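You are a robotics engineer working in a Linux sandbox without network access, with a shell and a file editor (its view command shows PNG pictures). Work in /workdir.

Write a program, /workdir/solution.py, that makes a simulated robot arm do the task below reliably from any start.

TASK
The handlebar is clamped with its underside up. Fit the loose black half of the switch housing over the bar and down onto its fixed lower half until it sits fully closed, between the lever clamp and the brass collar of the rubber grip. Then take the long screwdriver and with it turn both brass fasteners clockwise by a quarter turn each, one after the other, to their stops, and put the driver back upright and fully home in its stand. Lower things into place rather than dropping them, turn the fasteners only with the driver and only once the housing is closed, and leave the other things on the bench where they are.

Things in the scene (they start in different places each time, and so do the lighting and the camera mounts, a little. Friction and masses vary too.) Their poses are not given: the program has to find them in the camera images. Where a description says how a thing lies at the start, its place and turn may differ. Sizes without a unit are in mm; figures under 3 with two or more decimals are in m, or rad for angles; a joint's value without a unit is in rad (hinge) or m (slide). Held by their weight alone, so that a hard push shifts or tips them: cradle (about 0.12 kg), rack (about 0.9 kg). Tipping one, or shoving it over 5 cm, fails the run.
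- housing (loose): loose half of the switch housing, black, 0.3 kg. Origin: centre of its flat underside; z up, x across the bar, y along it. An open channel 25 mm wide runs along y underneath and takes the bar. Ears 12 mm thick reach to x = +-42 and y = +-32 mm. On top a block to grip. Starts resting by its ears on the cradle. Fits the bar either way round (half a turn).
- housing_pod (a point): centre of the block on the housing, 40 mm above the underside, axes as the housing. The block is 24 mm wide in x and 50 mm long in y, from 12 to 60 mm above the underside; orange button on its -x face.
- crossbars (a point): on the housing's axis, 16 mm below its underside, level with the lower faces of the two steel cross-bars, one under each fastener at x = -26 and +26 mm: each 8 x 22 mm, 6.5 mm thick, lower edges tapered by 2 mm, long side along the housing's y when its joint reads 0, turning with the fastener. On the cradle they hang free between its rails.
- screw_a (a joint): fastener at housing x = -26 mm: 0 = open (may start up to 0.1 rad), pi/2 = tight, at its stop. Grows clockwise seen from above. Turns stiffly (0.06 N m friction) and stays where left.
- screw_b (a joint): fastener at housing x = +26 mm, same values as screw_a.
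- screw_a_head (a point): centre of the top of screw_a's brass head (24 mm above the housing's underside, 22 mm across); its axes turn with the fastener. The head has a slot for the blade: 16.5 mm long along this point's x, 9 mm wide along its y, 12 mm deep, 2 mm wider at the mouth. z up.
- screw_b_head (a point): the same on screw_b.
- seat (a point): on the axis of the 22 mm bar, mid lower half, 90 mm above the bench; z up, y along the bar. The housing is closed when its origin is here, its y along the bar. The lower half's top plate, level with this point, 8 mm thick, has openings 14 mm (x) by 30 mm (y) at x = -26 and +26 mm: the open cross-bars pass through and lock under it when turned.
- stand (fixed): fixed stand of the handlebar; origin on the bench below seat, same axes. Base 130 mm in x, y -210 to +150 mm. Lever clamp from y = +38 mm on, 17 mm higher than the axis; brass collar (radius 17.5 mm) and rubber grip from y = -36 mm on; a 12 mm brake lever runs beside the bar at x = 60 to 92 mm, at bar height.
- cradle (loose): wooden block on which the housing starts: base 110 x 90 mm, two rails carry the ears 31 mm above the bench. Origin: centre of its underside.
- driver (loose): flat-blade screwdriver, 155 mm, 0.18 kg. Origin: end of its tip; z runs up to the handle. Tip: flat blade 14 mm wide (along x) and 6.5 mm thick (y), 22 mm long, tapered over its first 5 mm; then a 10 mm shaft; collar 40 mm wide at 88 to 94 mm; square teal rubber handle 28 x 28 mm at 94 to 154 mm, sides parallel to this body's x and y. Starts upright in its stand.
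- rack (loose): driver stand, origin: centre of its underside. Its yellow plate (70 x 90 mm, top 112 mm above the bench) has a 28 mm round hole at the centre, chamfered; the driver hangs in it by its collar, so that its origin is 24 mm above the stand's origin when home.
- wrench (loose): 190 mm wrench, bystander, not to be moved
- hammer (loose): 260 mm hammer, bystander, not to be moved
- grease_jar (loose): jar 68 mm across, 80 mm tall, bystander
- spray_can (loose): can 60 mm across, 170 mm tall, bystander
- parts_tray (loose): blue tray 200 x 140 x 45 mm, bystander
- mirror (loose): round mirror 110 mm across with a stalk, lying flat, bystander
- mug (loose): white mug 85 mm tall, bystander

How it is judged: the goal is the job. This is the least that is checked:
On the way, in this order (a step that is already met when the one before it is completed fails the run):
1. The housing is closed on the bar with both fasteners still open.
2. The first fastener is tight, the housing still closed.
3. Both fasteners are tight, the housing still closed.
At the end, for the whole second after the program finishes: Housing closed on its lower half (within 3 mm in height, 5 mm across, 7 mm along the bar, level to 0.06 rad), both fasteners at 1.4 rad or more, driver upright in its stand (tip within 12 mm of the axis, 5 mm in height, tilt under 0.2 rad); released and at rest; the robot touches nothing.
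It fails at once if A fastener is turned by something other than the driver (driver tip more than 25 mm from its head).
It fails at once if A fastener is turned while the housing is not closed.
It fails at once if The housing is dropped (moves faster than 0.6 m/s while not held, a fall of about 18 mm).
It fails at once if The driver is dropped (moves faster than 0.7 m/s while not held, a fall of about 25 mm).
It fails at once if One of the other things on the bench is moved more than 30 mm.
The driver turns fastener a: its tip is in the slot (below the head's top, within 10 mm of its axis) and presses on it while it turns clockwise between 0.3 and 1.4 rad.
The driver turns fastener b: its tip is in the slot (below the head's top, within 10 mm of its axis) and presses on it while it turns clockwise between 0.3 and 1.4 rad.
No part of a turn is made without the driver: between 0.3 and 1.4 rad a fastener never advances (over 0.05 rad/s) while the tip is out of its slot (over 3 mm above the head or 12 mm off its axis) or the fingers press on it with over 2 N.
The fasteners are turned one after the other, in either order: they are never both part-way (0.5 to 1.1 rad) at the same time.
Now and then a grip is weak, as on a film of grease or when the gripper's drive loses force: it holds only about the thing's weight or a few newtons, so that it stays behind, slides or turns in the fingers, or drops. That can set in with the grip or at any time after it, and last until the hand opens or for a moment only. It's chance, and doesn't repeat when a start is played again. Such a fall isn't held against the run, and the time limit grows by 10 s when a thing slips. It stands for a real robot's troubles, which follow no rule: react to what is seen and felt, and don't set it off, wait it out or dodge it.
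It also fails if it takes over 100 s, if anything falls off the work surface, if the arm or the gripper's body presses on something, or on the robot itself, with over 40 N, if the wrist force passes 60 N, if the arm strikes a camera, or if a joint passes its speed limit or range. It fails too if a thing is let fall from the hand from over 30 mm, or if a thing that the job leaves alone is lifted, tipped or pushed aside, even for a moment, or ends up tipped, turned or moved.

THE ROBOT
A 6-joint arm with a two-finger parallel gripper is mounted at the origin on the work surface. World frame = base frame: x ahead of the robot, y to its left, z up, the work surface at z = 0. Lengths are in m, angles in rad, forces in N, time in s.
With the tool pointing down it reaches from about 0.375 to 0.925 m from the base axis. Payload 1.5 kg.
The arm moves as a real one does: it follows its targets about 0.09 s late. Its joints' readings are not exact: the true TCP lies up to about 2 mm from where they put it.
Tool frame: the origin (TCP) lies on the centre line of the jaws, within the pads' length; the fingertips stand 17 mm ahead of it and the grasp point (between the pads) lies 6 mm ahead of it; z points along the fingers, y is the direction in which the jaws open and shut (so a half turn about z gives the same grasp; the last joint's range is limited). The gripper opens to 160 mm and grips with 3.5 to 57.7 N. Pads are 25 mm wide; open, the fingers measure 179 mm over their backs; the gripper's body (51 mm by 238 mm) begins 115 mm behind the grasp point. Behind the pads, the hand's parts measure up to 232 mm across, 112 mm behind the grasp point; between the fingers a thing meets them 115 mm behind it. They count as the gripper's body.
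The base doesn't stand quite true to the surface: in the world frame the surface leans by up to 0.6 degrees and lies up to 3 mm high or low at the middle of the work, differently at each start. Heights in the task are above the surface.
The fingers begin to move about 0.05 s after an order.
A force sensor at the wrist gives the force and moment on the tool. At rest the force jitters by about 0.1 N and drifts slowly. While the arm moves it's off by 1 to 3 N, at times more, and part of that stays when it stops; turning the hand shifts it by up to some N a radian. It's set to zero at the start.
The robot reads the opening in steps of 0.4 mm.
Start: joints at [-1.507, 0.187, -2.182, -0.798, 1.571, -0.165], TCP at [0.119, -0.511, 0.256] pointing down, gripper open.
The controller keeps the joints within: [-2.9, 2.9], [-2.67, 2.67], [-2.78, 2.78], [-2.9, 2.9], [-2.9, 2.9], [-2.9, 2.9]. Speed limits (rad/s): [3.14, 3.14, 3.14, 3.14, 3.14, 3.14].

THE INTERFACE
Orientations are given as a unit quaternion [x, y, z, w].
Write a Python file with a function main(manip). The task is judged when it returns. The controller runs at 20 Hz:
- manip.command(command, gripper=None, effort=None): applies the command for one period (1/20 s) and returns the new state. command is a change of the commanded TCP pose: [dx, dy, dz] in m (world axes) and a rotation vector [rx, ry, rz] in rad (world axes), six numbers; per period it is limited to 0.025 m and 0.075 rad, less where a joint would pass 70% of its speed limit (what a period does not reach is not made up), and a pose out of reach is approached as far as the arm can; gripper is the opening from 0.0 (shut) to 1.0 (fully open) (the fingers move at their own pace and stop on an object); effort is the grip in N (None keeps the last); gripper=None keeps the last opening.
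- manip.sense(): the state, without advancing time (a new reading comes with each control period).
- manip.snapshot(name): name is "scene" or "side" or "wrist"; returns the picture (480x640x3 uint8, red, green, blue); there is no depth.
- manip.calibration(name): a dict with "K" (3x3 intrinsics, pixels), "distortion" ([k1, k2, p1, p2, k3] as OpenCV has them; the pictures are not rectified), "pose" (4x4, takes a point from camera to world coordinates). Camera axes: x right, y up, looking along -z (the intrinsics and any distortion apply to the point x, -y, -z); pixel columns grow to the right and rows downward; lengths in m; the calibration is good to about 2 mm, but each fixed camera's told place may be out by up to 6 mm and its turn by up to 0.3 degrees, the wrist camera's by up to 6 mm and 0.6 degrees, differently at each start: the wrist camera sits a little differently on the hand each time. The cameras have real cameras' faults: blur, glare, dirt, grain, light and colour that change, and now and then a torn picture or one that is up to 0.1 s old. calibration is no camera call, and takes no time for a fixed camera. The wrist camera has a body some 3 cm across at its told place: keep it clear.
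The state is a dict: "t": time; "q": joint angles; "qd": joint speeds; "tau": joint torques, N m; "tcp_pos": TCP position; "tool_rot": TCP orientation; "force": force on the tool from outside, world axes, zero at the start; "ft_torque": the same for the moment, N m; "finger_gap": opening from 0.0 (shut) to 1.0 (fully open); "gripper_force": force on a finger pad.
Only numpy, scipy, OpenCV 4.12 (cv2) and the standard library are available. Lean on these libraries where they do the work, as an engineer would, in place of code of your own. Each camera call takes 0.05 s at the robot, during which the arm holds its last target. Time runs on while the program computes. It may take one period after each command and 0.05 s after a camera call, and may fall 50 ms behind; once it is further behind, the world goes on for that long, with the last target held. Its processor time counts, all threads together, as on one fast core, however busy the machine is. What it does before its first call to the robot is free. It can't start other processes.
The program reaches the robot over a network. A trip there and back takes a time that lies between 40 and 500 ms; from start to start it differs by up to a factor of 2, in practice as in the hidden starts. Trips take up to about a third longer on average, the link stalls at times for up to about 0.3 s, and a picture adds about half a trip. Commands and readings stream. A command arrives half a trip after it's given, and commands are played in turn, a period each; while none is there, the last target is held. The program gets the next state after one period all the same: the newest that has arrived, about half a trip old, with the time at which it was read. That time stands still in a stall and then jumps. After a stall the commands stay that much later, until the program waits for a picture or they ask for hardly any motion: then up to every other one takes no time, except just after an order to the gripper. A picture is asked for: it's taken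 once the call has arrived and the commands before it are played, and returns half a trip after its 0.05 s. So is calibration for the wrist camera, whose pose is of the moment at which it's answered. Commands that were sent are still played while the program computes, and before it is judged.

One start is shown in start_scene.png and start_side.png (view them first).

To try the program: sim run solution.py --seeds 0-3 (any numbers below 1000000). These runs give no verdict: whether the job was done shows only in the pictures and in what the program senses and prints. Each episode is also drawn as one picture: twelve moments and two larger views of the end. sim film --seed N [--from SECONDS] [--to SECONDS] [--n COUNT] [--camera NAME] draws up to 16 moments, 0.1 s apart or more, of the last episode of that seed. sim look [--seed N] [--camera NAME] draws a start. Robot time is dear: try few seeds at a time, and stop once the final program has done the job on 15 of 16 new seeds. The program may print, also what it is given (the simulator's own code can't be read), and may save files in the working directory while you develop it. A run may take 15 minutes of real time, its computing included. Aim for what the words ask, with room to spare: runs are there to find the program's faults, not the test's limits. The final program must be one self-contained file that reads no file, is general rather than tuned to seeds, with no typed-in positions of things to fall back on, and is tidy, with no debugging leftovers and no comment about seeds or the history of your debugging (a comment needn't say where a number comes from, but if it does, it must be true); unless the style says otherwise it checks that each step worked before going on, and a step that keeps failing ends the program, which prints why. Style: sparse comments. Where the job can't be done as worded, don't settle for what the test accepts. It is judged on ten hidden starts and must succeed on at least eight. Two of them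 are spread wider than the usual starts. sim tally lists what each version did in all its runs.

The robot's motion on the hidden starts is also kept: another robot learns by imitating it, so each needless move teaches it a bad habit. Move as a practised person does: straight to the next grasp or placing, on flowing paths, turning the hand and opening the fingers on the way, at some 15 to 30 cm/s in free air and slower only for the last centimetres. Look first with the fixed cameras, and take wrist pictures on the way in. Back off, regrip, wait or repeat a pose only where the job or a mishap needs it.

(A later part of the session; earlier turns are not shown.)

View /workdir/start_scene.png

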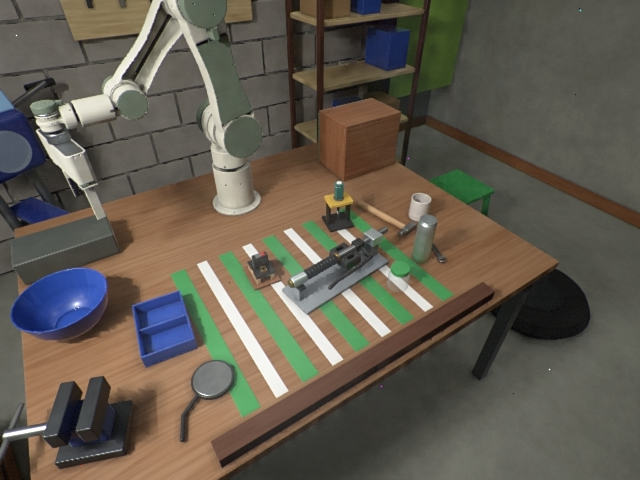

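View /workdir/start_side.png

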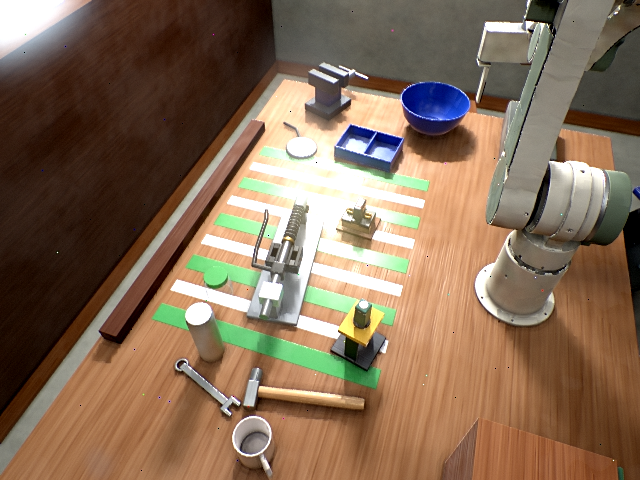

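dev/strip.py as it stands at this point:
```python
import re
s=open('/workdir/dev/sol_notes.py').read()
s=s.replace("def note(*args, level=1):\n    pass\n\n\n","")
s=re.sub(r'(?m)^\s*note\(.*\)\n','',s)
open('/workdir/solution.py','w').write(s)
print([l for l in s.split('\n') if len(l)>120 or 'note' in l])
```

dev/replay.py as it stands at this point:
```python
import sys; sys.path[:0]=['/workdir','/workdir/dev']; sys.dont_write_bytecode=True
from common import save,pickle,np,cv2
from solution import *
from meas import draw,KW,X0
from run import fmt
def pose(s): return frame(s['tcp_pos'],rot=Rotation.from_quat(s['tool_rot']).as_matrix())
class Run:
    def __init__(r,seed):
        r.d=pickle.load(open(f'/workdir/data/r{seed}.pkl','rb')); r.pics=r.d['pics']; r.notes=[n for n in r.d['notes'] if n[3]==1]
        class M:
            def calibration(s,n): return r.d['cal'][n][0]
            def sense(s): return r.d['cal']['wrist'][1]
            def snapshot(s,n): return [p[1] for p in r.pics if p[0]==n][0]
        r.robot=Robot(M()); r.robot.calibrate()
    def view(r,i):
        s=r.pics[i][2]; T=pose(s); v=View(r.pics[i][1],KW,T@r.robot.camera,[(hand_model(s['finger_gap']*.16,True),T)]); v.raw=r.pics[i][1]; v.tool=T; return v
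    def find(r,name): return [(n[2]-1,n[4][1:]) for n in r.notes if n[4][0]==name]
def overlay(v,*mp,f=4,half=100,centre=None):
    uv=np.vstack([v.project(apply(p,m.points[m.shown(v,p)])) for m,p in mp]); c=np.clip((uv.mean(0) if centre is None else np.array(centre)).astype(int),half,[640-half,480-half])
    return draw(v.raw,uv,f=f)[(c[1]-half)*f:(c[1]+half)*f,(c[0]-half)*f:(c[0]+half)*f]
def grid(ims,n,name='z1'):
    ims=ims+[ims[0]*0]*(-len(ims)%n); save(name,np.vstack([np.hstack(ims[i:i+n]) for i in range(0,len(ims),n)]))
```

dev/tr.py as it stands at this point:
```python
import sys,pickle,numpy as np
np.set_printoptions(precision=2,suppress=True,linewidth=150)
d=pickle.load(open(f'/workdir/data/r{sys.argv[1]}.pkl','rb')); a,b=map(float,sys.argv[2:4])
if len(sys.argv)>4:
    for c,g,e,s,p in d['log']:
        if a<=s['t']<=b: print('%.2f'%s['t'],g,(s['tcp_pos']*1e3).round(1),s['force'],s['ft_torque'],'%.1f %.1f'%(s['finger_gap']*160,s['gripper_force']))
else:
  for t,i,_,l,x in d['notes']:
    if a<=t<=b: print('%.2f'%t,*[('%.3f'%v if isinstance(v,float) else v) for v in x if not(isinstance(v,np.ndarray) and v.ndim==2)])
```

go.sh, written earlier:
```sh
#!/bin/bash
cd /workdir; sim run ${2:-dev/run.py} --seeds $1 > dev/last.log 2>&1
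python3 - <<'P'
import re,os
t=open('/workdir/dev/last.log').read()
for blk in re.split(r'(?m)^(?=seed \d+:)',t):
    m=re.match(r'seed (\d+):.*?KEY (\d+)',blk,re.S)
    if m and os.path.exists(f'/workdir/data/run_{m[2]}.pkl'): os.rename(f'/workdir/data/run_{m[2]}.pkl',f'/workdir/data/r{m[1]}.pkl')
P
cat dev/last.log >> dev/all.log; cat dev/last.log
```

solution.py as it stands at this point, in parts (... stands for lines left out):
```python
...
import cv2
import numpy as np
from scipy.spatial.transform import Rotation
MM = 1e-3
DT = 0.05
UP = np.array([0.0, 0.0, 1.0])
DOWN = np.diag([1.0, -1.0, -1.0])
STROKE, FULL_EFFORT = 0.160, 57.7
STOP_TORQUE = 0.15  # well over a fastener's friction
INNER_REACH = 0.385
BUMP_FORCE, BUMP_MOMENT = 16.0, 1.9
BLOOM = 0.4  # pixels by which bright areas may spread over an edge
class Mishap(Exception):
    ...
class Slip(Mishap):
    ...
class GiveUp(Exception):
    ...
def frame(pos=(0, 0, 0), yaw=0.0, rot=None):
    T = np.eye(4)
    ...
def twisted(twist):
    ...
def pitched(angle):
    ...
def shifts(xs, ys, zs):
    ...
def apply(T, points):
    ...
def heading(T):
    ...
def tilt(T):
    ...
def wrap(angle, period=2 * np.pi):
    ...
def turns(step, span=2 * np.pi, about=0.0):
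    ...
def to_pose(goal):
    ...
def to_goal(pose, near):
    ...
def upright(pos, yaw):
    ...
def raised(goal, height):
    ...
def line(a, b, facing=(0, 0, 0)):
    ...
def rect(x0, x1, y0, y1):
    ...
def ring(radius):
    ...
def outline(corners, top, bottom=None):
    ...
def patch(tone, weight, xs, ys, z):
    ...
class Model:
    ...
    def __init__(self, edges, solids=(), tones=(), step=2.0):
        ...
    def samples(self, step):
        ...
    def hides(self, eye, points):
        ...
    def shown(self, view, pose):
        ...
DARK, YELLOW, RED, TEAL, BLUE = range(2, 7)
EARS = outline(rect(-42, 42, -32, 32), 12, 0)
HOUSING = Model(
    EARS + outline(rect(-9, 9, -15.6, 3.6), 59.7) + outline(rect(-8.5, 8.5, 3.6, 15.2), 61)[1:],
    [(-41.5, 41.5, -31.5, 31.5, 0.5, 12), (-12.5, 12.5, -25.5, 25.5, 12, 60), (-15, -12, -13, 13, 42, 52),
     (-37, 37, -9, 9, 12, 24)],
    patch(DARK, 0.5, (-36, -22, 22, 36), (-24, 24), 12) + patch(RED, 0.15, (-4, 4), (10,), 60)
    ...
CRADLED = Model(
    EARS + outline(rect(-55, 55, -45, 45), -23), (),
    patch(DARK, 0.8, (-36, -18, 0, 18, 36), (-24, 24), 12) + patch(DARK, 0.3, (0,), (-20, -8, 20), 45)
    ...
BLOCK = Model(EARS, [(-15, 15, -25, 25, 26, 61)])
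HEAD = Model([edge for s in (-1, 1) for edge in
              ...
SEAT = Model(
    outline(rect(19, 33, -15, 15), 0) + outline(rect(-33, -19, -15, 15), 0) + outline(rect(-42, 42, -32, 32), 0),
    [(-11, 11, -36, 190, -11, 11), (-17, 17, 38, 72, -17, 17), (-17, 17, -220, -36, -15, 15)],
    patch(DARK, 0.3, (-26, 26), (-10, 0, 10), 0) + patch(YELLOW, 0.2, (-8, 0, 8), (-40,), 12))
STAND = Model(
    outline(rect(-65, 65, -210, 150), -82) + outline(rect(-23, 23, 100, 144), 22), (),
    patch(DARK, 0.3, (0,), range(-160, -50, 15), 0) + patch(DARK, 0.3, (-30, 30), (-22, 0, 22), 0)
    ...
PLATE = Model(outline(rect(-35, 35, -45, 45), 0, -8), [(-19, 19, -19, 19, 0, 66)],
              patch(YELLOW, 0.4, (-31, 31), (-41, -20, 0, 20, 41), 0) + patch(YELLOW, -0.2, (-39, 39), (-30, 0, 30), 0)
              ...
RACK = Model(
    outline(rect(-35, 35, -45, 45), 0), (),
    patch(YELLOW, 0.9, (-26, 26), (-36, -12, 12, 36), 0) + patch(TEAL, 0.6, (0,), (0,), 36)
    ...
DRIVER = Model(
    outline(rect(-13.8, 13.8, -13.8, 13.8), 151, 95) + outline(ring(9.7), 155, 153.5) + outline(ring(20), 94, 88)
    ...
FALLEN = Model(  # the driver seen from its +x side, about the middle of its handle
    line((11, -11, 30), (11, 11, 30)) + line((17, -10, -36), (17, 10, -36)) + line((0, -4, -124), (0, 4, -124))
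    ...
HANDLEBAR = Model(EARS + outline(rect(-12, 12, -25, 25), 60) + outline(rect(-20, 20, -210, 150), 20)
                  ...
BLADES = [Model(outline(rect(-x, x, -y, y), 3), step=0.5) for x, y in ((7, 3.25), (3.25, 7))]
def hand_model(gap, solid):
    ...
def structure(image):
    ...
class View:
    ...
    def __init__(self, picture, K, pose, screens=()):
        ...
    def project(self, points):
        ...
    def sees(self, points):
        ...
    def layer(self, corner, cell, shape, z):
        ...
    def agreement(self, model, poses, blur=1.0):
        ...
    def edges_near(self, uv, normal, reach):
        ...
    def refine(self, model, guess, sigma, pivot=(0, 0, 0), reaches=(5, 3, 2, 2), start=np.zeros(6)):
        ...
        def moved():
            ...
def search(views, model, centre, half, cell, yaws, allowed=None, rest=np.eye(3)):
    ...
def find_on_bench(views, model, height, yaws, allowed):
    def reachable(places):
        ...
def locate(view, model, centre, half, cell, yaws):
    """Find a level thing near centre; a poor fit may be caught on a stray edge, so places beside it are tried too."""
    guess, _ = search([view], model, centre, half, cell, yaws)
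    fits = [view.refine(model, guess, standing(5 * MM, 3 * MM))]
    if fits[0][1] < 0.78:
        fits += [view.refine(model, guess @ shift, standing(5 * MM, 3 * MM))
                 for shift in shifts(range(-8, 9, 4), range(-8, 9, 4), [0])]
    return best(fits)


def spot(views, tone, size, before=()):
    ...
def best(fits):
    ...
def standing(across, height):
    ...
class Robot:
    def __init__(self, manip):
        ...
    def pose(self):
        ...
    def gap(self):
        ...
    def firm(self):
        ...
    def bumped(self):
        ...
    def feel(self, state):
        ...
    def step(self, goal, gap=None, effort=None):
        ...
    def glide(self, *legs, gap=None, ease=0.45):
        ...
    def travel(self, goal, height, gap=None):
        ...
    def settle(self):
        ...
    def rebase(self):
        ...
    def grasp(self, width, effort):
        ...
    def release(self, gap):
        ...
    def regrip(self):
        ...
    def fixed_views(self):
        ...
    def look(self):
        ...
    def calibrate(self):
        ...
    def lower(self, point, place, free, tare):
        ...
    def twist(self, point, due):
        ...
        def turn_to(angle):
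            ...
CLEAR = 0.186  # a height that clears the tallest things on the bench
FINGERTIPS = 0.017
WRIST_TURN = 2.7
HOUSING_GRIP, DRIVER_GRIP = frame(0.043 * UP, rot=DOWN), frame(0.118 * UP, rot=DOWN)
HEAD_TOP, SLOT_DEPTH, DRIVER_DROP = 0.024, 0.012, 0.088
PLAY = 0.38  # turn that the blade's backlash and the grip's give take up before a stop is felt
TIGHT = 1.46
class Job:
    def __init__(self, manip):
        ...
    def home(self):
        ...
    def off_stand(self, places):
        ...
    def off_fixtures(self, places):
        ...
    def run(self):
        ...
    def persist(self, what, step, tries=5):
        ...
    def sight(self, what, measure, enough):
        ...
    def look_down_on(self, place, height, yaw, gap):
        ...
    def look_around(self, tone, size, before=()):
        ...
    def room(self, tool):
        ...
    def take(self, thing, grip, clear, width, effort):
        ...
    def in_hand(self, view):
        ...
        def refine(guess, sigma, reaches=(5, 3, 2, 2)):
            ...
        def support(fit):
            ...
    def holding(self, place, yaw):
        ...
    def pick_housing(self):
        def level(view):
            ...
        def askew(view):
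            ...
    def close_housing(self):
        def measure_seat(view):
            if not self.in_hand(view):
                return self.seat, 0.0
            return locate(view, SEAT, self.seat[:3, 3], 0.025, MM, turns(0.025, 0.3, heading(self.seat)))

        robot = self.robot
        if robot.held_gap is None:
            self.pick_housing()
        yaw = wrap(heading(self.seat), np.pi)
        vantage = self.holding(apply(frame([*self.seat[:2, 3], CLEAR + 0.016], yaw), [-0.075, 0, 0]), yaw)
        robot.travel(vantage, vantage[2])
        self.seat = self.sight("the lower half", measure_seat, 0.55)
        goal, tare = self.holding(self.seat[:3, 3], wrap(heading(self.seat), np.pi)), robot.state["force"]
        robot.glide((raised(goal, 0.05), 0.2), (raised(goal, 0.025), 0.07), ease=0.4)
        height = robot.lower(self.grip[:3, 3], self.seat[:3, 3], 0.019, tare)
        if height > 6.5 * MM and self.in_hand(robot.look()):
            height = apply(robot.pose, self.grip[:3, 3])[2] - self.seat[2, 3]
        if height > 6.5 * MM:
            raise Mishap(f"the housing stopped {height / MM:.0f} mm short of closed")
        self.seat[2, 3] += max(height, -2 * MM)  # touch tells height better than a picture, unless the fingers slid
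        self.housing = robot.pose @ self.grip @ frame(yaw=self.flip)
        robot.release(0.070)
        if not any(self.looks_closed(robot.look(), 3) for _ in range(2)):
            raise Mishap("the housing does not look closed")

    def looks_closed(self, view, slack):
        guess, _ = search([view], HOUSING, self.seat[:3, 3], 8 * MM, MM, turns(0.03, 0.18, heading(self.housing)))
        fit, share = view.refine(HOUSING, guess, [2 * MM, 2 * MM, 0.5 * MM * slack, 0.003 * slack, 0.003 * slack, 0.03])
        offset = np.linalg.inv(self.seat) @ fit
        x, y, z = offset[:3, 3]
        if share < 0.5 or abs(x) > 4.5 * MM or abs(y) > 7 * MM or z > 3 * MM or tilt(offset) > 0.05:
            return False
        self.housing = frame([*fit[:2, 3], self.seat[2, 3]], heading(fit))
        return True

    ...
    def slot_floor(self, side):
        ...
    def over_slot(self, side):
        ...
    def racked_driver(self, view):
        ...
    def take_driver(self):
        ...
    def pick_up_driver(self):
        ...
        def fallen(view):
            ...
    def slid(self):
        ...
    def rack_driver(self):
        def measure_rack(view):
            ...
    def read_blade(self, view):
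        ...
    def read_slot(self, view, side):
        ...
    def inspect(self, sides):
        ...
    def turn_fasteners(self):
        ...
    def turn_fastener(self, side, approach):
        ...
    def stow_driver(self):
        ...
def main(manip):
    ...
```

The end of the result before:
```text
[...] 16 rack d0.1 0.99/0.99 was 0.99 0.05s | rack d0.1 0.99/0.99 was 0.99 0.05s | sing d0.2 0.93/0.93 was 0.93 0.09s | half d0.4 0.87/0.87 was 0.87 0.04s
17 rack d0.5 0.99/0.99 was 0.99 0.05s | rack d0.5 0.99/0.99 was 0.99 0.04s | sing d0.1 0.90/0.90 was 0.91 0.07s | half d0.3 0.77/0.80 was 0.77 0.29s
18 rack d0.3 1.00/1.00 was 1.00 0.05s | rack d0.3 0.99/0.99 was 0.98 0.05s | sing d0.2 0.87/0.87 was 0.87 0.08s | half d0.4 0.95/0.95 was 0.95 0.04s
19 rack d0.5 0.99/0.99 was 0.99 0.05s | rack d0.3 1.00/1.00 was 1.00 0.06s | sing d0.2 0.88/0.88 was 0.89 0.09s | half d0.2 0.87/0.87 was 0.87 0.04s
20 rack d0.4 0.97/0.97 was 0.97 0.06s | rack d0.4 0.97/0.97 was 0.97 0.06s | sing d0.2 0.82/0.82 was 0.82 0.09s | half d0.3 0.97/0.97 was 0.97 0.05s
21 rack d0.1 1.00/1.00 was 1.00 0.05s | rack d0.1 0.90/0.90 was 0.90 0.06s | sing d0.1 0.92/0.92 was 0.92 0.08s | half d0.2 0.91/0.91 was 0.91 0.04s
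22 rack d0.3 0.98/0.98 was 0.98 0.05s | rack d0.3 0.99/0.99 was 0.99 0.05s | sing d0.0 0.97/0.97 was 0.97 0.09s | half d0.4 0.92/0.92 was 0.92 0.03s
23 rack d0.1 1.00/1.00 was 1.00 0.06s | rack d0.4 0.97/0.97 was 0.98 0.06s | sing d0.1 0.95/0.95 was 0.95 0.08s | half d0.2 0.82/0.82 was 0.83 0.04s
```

```bash
cd /workdir/dev && sed -i 's/if fits\[0\]\[1\] < 0.78:/if fits[0][1] < 0.72:/' sol_notes.py && python3 strip.py && cat > t19.py <<'E'
from replay import *
import sol_notes as S,time,sys
from multiprocessing import Pool
def aug(im,rng):
    g=np.exp(rng.uniform(-0.6,0.4))*rng.uniform(0.9,1.1,3); x=cv2.GaussianBlur(im.astype(np.float32),(0,0),rng.uniform(0.1,0.9))*g+rng.uniform(0,15)+rng.normal(0,2,im.shape)
    return np.clip(x,0,255).astype(np.uint8),g.mean()
def one(seed):
    rng=np.random.default_rng(seed); r=Run(seed); res=[]; out=[]
    S.note=lambda *a,**k: out.append(a)
    j=S.Job.__new__(S.Job); j.robot=r.robot; j.lost=False
    def view(i):
        v0=r.view(i); im,g=aug(v0.raw,rng); v=S.View(im,v0.K,v0.pose,v0.screens); j.robot.seen_from=v0.tool; return v,g
    d=lambda a,b: np.linalg.norm(a[:2,3]-b[:2,3])*1e3
    jit=lambda p,z: np.r_[p[:2,3]+rng.uniform(-.01,.01,2),z]
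    for k in range(4):
        i,a=r.find('the housing')[0]; v,g=view(i); p,s=S.locate(v,S.HOUSING,jit(a[0],0.031),0.035,1.5*MM,turns(0.08)); res.append(('housing',seed,g,s,d(p,a[0]),(p-a[0])[2,3]*1e3,abs(wrap(heading(p)-heading(a[0])))))
        j.flip=wrap(heading(a[0]),np.pi)-heading(a[0]); j.load=S.HOUSING; j.grip=S.HOUSING_GRIP
        i,a=r.find('the lower half')[0]; v,g=view(i); ok=j.in_hand(v); res.append(('hin',seed,g,out[-1][2],abs(j.grip[0,3])*1e3,j.grip[2,3]*1e3-43,tilt(j.grip)))
        p,s=S.locate(v,S.SEAT,jit(a[0],0.09),0.025,MM,turns(0.025,0.3,heading(a[0])+0.03)); res.append(('seat',seed,g,s,d(p,a[0]),(p-a[0])[2,3]*1e3,abs(heading(p)-heading(a[0]))))
        j.seat=a[0].copy(); j.seat[2,3]+=r.find('lowered')[0][1][0]*MM; H=frame(j.seat[:3,3],wrap(heading(j.seat),np.pi)+j.flip); j.housing=H
        i,a=r.find('closed')[0]; v,g=view(i); ok=j.looks_closed(v,3); o=out[-1]; res.append(('closed0',seed,g,o[2],np.abs(o[1][0,3])*1e3,o[1][2,3]*1e3,tilt(o[1])))
        if seed!=105:
            i,a=r.find('the driver')[0]; v,g=view(i); j.rack=frame(jit(a[0],0.112)); p,s=j.racked_driver(v); res.append(('rack',seed,g,out[-1][2],0,0,0)); res.append(('driver',seed,g,s,d(p,a[0]),(p-a[0])[2,3]*1e3,abs(wrap(heading(p)-heading(a[0]),np.pi/2))))
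            j.flip=0; j.load=S.DRIVER; j.turn={1:9,-1:9}
            sl=r.find('slot')
            for n,(i,a) in enumerate(sl[:3]):
                j.grip=S.DRIVER_GRIP; v,g=view(i); ok=j.in_hand(v); res.append(('din',seed,g,out[-1][2] if j.grip is not S.DRIVER_GRIP else 0,abs(j.grip[0,3])*1e3,j.grip[2,3]*1e3-118,tilt(j.grip)))
                ok=j.looks_closed(v,1); o=out[-1]; res.append(('closed%d'%(1+n//2),seed,g,o[2],np.abs(o[1][0,3])*1e3,o[1][2,3]*1e3,tilt(o[1])))
                if n==0 and seed!=11: j.read_blade(v); res.append(('blade',seed,g,j.along,0,0,0))
                j.read_slot(v,a[0]); o=out[-1]; res.append(('slot',seed,g,o[3],0,0,abs(o[2]-a[1])))
    return res
if __name__=='__main__':
    R=sum(Pool(4).map(one,[105,106,0,1,3,4,5,6,7,10,11,12,13,14,15,16,17,18,19,21,22,23]),[])
    for nm in dict.fromkeys(x[0] for x in R):
        A=np.array([x[1:] for x in R if x[0]==nm]); w=np.argsort(A[:,2])[:4]
        print('%-8s n=%d share'%(nm,len(A)),[(int(A[i,0]),round(A[i,1],2),round(A[i,2],2)) for i in w].__repr__().replace('np.float64',''),'xy max %.1f (%d) z %.1f..%.1f ang %.3f (%d)'%(A[:,3].max(),A[A[:,3].argmax(),0],A[:,4].min(),A[:,4].max(),A[:,5].max(),A[A[:,5].argmax(),0]))
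E
time python3 t19.py
```

```text
[]
housing  n=88 share [(6, (0.65), (0.78)), (6, (0.9), (0.79)), (6, (1.32), (0.79)), (6, (0.91), (0.79))] xy max 0.3 (22) z -0.8..1.0 ang 0.003 (3)
hin      n=88 share [(12, (1.17), (0.62)), (12, (1.09), (0.64)), (12, (0.72), (0.67)), (12, (1.31), (0.68))] xy max 1.1 (1) z -0.3..1.6 ang 0.008 (7)
seat     n=88 share [(6, (0.79), (0.68)), (15, (0.82), (0.69)), (17, (0.72), (0.69)), (12, (0.72), (0.73))] xy max 0.6 (13) z -2.7..0.7 ang 0.005 (15)
closed0  n=88 share [(1, (0.58), (0.66)), (1, (1.33), (0.66)), (12, (1.18), (0.67)), (14, (1.22), (0.67))] xy max 3.6 (10) z -5.0..3.1 ang 0.014 (21)
rack     n=84 share [(23, (1.45), (0.82)), (0, (1.31), (0.86)), (23, (1.36), (0.89)), (15, (1.16), (0.91))] xy max 0.0 (106) z 0.0..0.0 ang 0.000 (106)
driver   n=84 share [(6, (1.41), (0.61)), (6, (1.41), (0.61)), (0, (1.31), (0.63)), (10, (0.77), (0.65))] xy max 1.2 (3) z -0.6..3.3 ang 0.033 (6)
din      n=252 share [(18, (1.15), (0.5)), (18, (1.53), (0.51)), (18, (0.99), (0.51)), (18, (1.04), (0.53))] xy max 4.9 (23) z -1.1..4.6 ang 0.082 (23)
closed1  n=168 share [(18, (0.57), (0.64)), (18, (0.58), (0.7)), (0, (1.54), (0.71)), (21, (0.62), (0.76))] xy max 2.5 (10) z -0.1..0.2 ang 0.002 (106)
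blade    n=80 share [(0, (1.54), (0.15)), (5, (0.81), (0.17)), (5, (0.63), (0.18)), (5, (1.21), (0.23))] xy max 0.0 (106) z 0.0..0.0 ang 0.000 (106)
slot     n=252 share [(12, (0.7), (0.53)), (0, (1.54), (0.59)), (18, (0.57), (0.61)), (12, (0.94), (0.61))] xy max 0.0 (106) z 0.0..0.0 ang 0.020 (1)
closed2  n=84 share [(18, (0.69), (0.58)), (18, (1.15), (0.62)), (18, (0.99), (0.62)), (3, (0.92), (0.63))] xy max 1.8 (106) z -0.1..0.2 ang 0.002 (106)

real	0m23.084s
user	1m9.908s
sys	0m1.634s
```

```bash
cd /workdir/dev && sed -i 's/abs(x) > 4.5 \* MM or abs(y) > 7 \* MM or z > 3 \* MM/abs(x) > 5 * MM or abs(y) > 7 * MM or z > 4.5 * MM/' sol_notes.py && python3 strip.py && ./go.sh 105,106; python3 tr.py 106 11.2 13.1
```

```text
[]
seed 105: ran (42.66 s, 0.68 s of it while the program computed)
  peaks (forces smoothed over 0.04 s; joint_speed as a share of its limit): {'wrist_N': 20.21, 'joint_speed': 0.47}
  printed:
      0.3 cal 0.875 [ 0.   -0.01  0.  ]
      5.1 the housing [434.  174.3  32.6] [-0.674  0.006 -0.001] 0.947
      9.4 in hand [-0.5 -0.  43. ] [0.    0.002 3.141] 0.762
      9.4 the lower half [624.3  29.   90.2] [ 0.065 -0.     0.   ] 0.888
     12.9 lowered -0.003
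     13.6 closed [ 0.3  0.7 -1.6] [0.004 0.005 0.004] 0.871
     16.8 rack [ 405.7 -224.6  115.2] [-0.103  0.    -0.   ] 0.919
     16.8 the driver [ 405.8 -224.3   27.4] [0.362 0.002 0.003] 0.882
     22.0 in hand [ -0.3  -0.2 118. ] [ 0.     0.    -3.142] 0.790
     22.0 closed [1.6 1.1 0.1] [0.003 0.001 0.   ] 0.879
     22.0 blade 0.455 -0.097
     22.0 slot 1 0.060 0.870 0.870 0.222
     22.0 slot -1 0.020 0.846 0.846 0.195
     25.5 lowered 1.792
     27.9 turned 1.912 1.891
     30.3 in hand [ -0.2  -0.2 118.5] [ 0.    -0.001 -3.141] 0.860
     30.3 closed [-0.8  1.3  0.2] [ 0.007 -0.001 -0.   ] 0.772
     30.3 slot 1 1.560 0.881 0.233 0.881
     32.2 lowered 1.537
     34.6 turned 1.998 1.931
     37.1 in hand [ -0.4  -0.1 118.7] [-0.    -0.001 -3.142] 0.656
     37.1 the driver's stand [ 405.9 -225.   115.3] [-0.104  0.     0.   ] 1.000
     39.5 lowered -0.640
     41.2 rack [ 405.8 -225.1  115.8] [-0.104 -0.     0.001] 1.000
     41.2 the stowed driver [ 407.4 -226.    27.8] [-0.145  0.001  0.002] 0.804
     41.2 !! done: housing closed, both fasteners tight, driver home
    KEY 1311162
seed 106: ran (39.57 s, 0.72 s of it while the program computed)
  peaks (forces smoothed over 0.04 s; joint_speed as a share of its limit): {'wrist_N': 10.76, 'joint_speed': 0.44}
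  printed:
      0.3 cal 0.940 [ 0. -0.  0.]
      5.2 the housing [502.2 169.3  30.8] [-0.139 -0.004  0.003] 0.951
      9.2 in hand [-0.1 -0.3 44. ] [ 0.001 -0.003 -3.141] 0.979
      9.2 the lower half [671.1  42.3  88.7] [-0.104  0.     0.   ] 0.873
     12.2 lowered 4.010
     12.7 closed [ 0.2  0.3 -2. ] [ 0.002 -0.004  0.008] 0.836
     15.4 rack [ 472.1 -241.   109.4] [-0.237 -0.     0.   ] 1.000
     15.5 the driver [ 472.1 -241.4   21.5] [ 0.209 -0.003  0.003] 0.831
     20.5 in hand [  0.2  -0.1 116.2] [ 0.    -0.    -3.141] 0.611
     20.5 closed [0.7 1.6 0. ] [ 0.002 -0.002  0.001] 0.947
     20.5 blade 0.748 -0.252
     20.6 slot 1 0.000 0.860 0.860 0.223
     20.6 slot -1 0.100 0.835 0.835 0.174
     22.9 lowered 2.022
     25.2 turned 1.995 1.951
     27.4 in hand [ -0.3  -0.  116.2] [ 0.    -0.    -3.141] 0.611
     27.4 closed [-1.8  1.1 -0. ] [0.006 0.    0.001] 0.865
     27.4 slot 1 1.560 0.791 0.263 0.791
     29.1 lowered 1.714
     31.5 turned 1.939 1.851
     34.2 in hand [ -0.3   0.2 116.6] [ 0.     0.    -3.141] 0.592
     34.2 the driver's stand [ 472.7 -241.9  109.4] [-0.236 -0.     0.   ] 1.000
     36.3 lowered 0.126
     38.1 rack [ 472.4 -242.   109.2] [-0.234 -0.     0.001] 1.000
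     38.2 the stowed driver [ 474.2 -244.1   21.2] [-0.326 -0.002  0.001] 0.708
     38.2 !! done: housing closed, both fasteners tight, driver home
    KEY 1302181
seed 105 drawn, picture: /workdir/pics/film_71_105.png
seed 106 drawn, picture: /workdir/pics/film_71_106.png
2 run
11.25   lower [-0.41  0.06 10.93] [ 0.03  0.34 -0.34] -4.295
11.29   lower [-0.39  0.04 10.11] [ 0.07  0.3  -0.11] -4.488
11.35   lower [-0.1   0.07  9.08] [-0.09  0.14  0.12] -4.308
11.40   lower [0.05 0.04 8.01] [0.06 0.18 0.06] -3.936
11.45   lower [0.01 0.02 6.72] [-0.22  0.32 -0.12] -3.227
11.49   lower [-0.15  0.03  5.6 ] [ 0.01  0.24 -0.21] -2.594
11.55   lower [-0.33  0.07  4.29] [-0.19  0.22 -0.3 ] -1.687
11.59   lower [ 0.09 -0.04  4.09] [-0.27  0.13  1.41] -1.888
11.64   lower [ 0.72 -0.04  4.04] [-0.71  0.84  4.12] -0.600
11.70   lower [ 1.16 -0.15  4.01] [-1.71  0.61  5.94] -0.571
11.75   lower [ 1.52 -0.22  4.01] [-1.81  0.43  7.37] -0.538
11.80   lower [ 1.68 -0.25  4.01] [-2.15  0.51  8.05] -0.501
11.85   lower [ 1.68 -0.24  4.02] [-1.72  0.42  7.68] -0.480
11.90   lower [ 1.65 -0.24  4.02] [-0.31  0.51  6.6 ] -0.465
11.95   lower [ 1.62 -0.25  4.01] [0.77 0.25 6.53] -0.444
12.00   lower [ 1.58 -0.26  4.02] [1.3  0.25 6.54] -0.441
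12.05   lower [ 1.49 -0.24  4.03] [1.33 0.26 6.99] -0.432
12.09   lower [ 1.36 -0.26  4.  ] [1.42 0.26 6.97] -0.382
12.14   lower [ 1.24 -0.26  4.  ] [1.64 0.35 7.55] -0.356
12.16   lower [ 1.2  -0.26  4.01] [1.67 0.26 7.55] -0.332
12.16 lowered 4.010
12.74 closed 0.836
```

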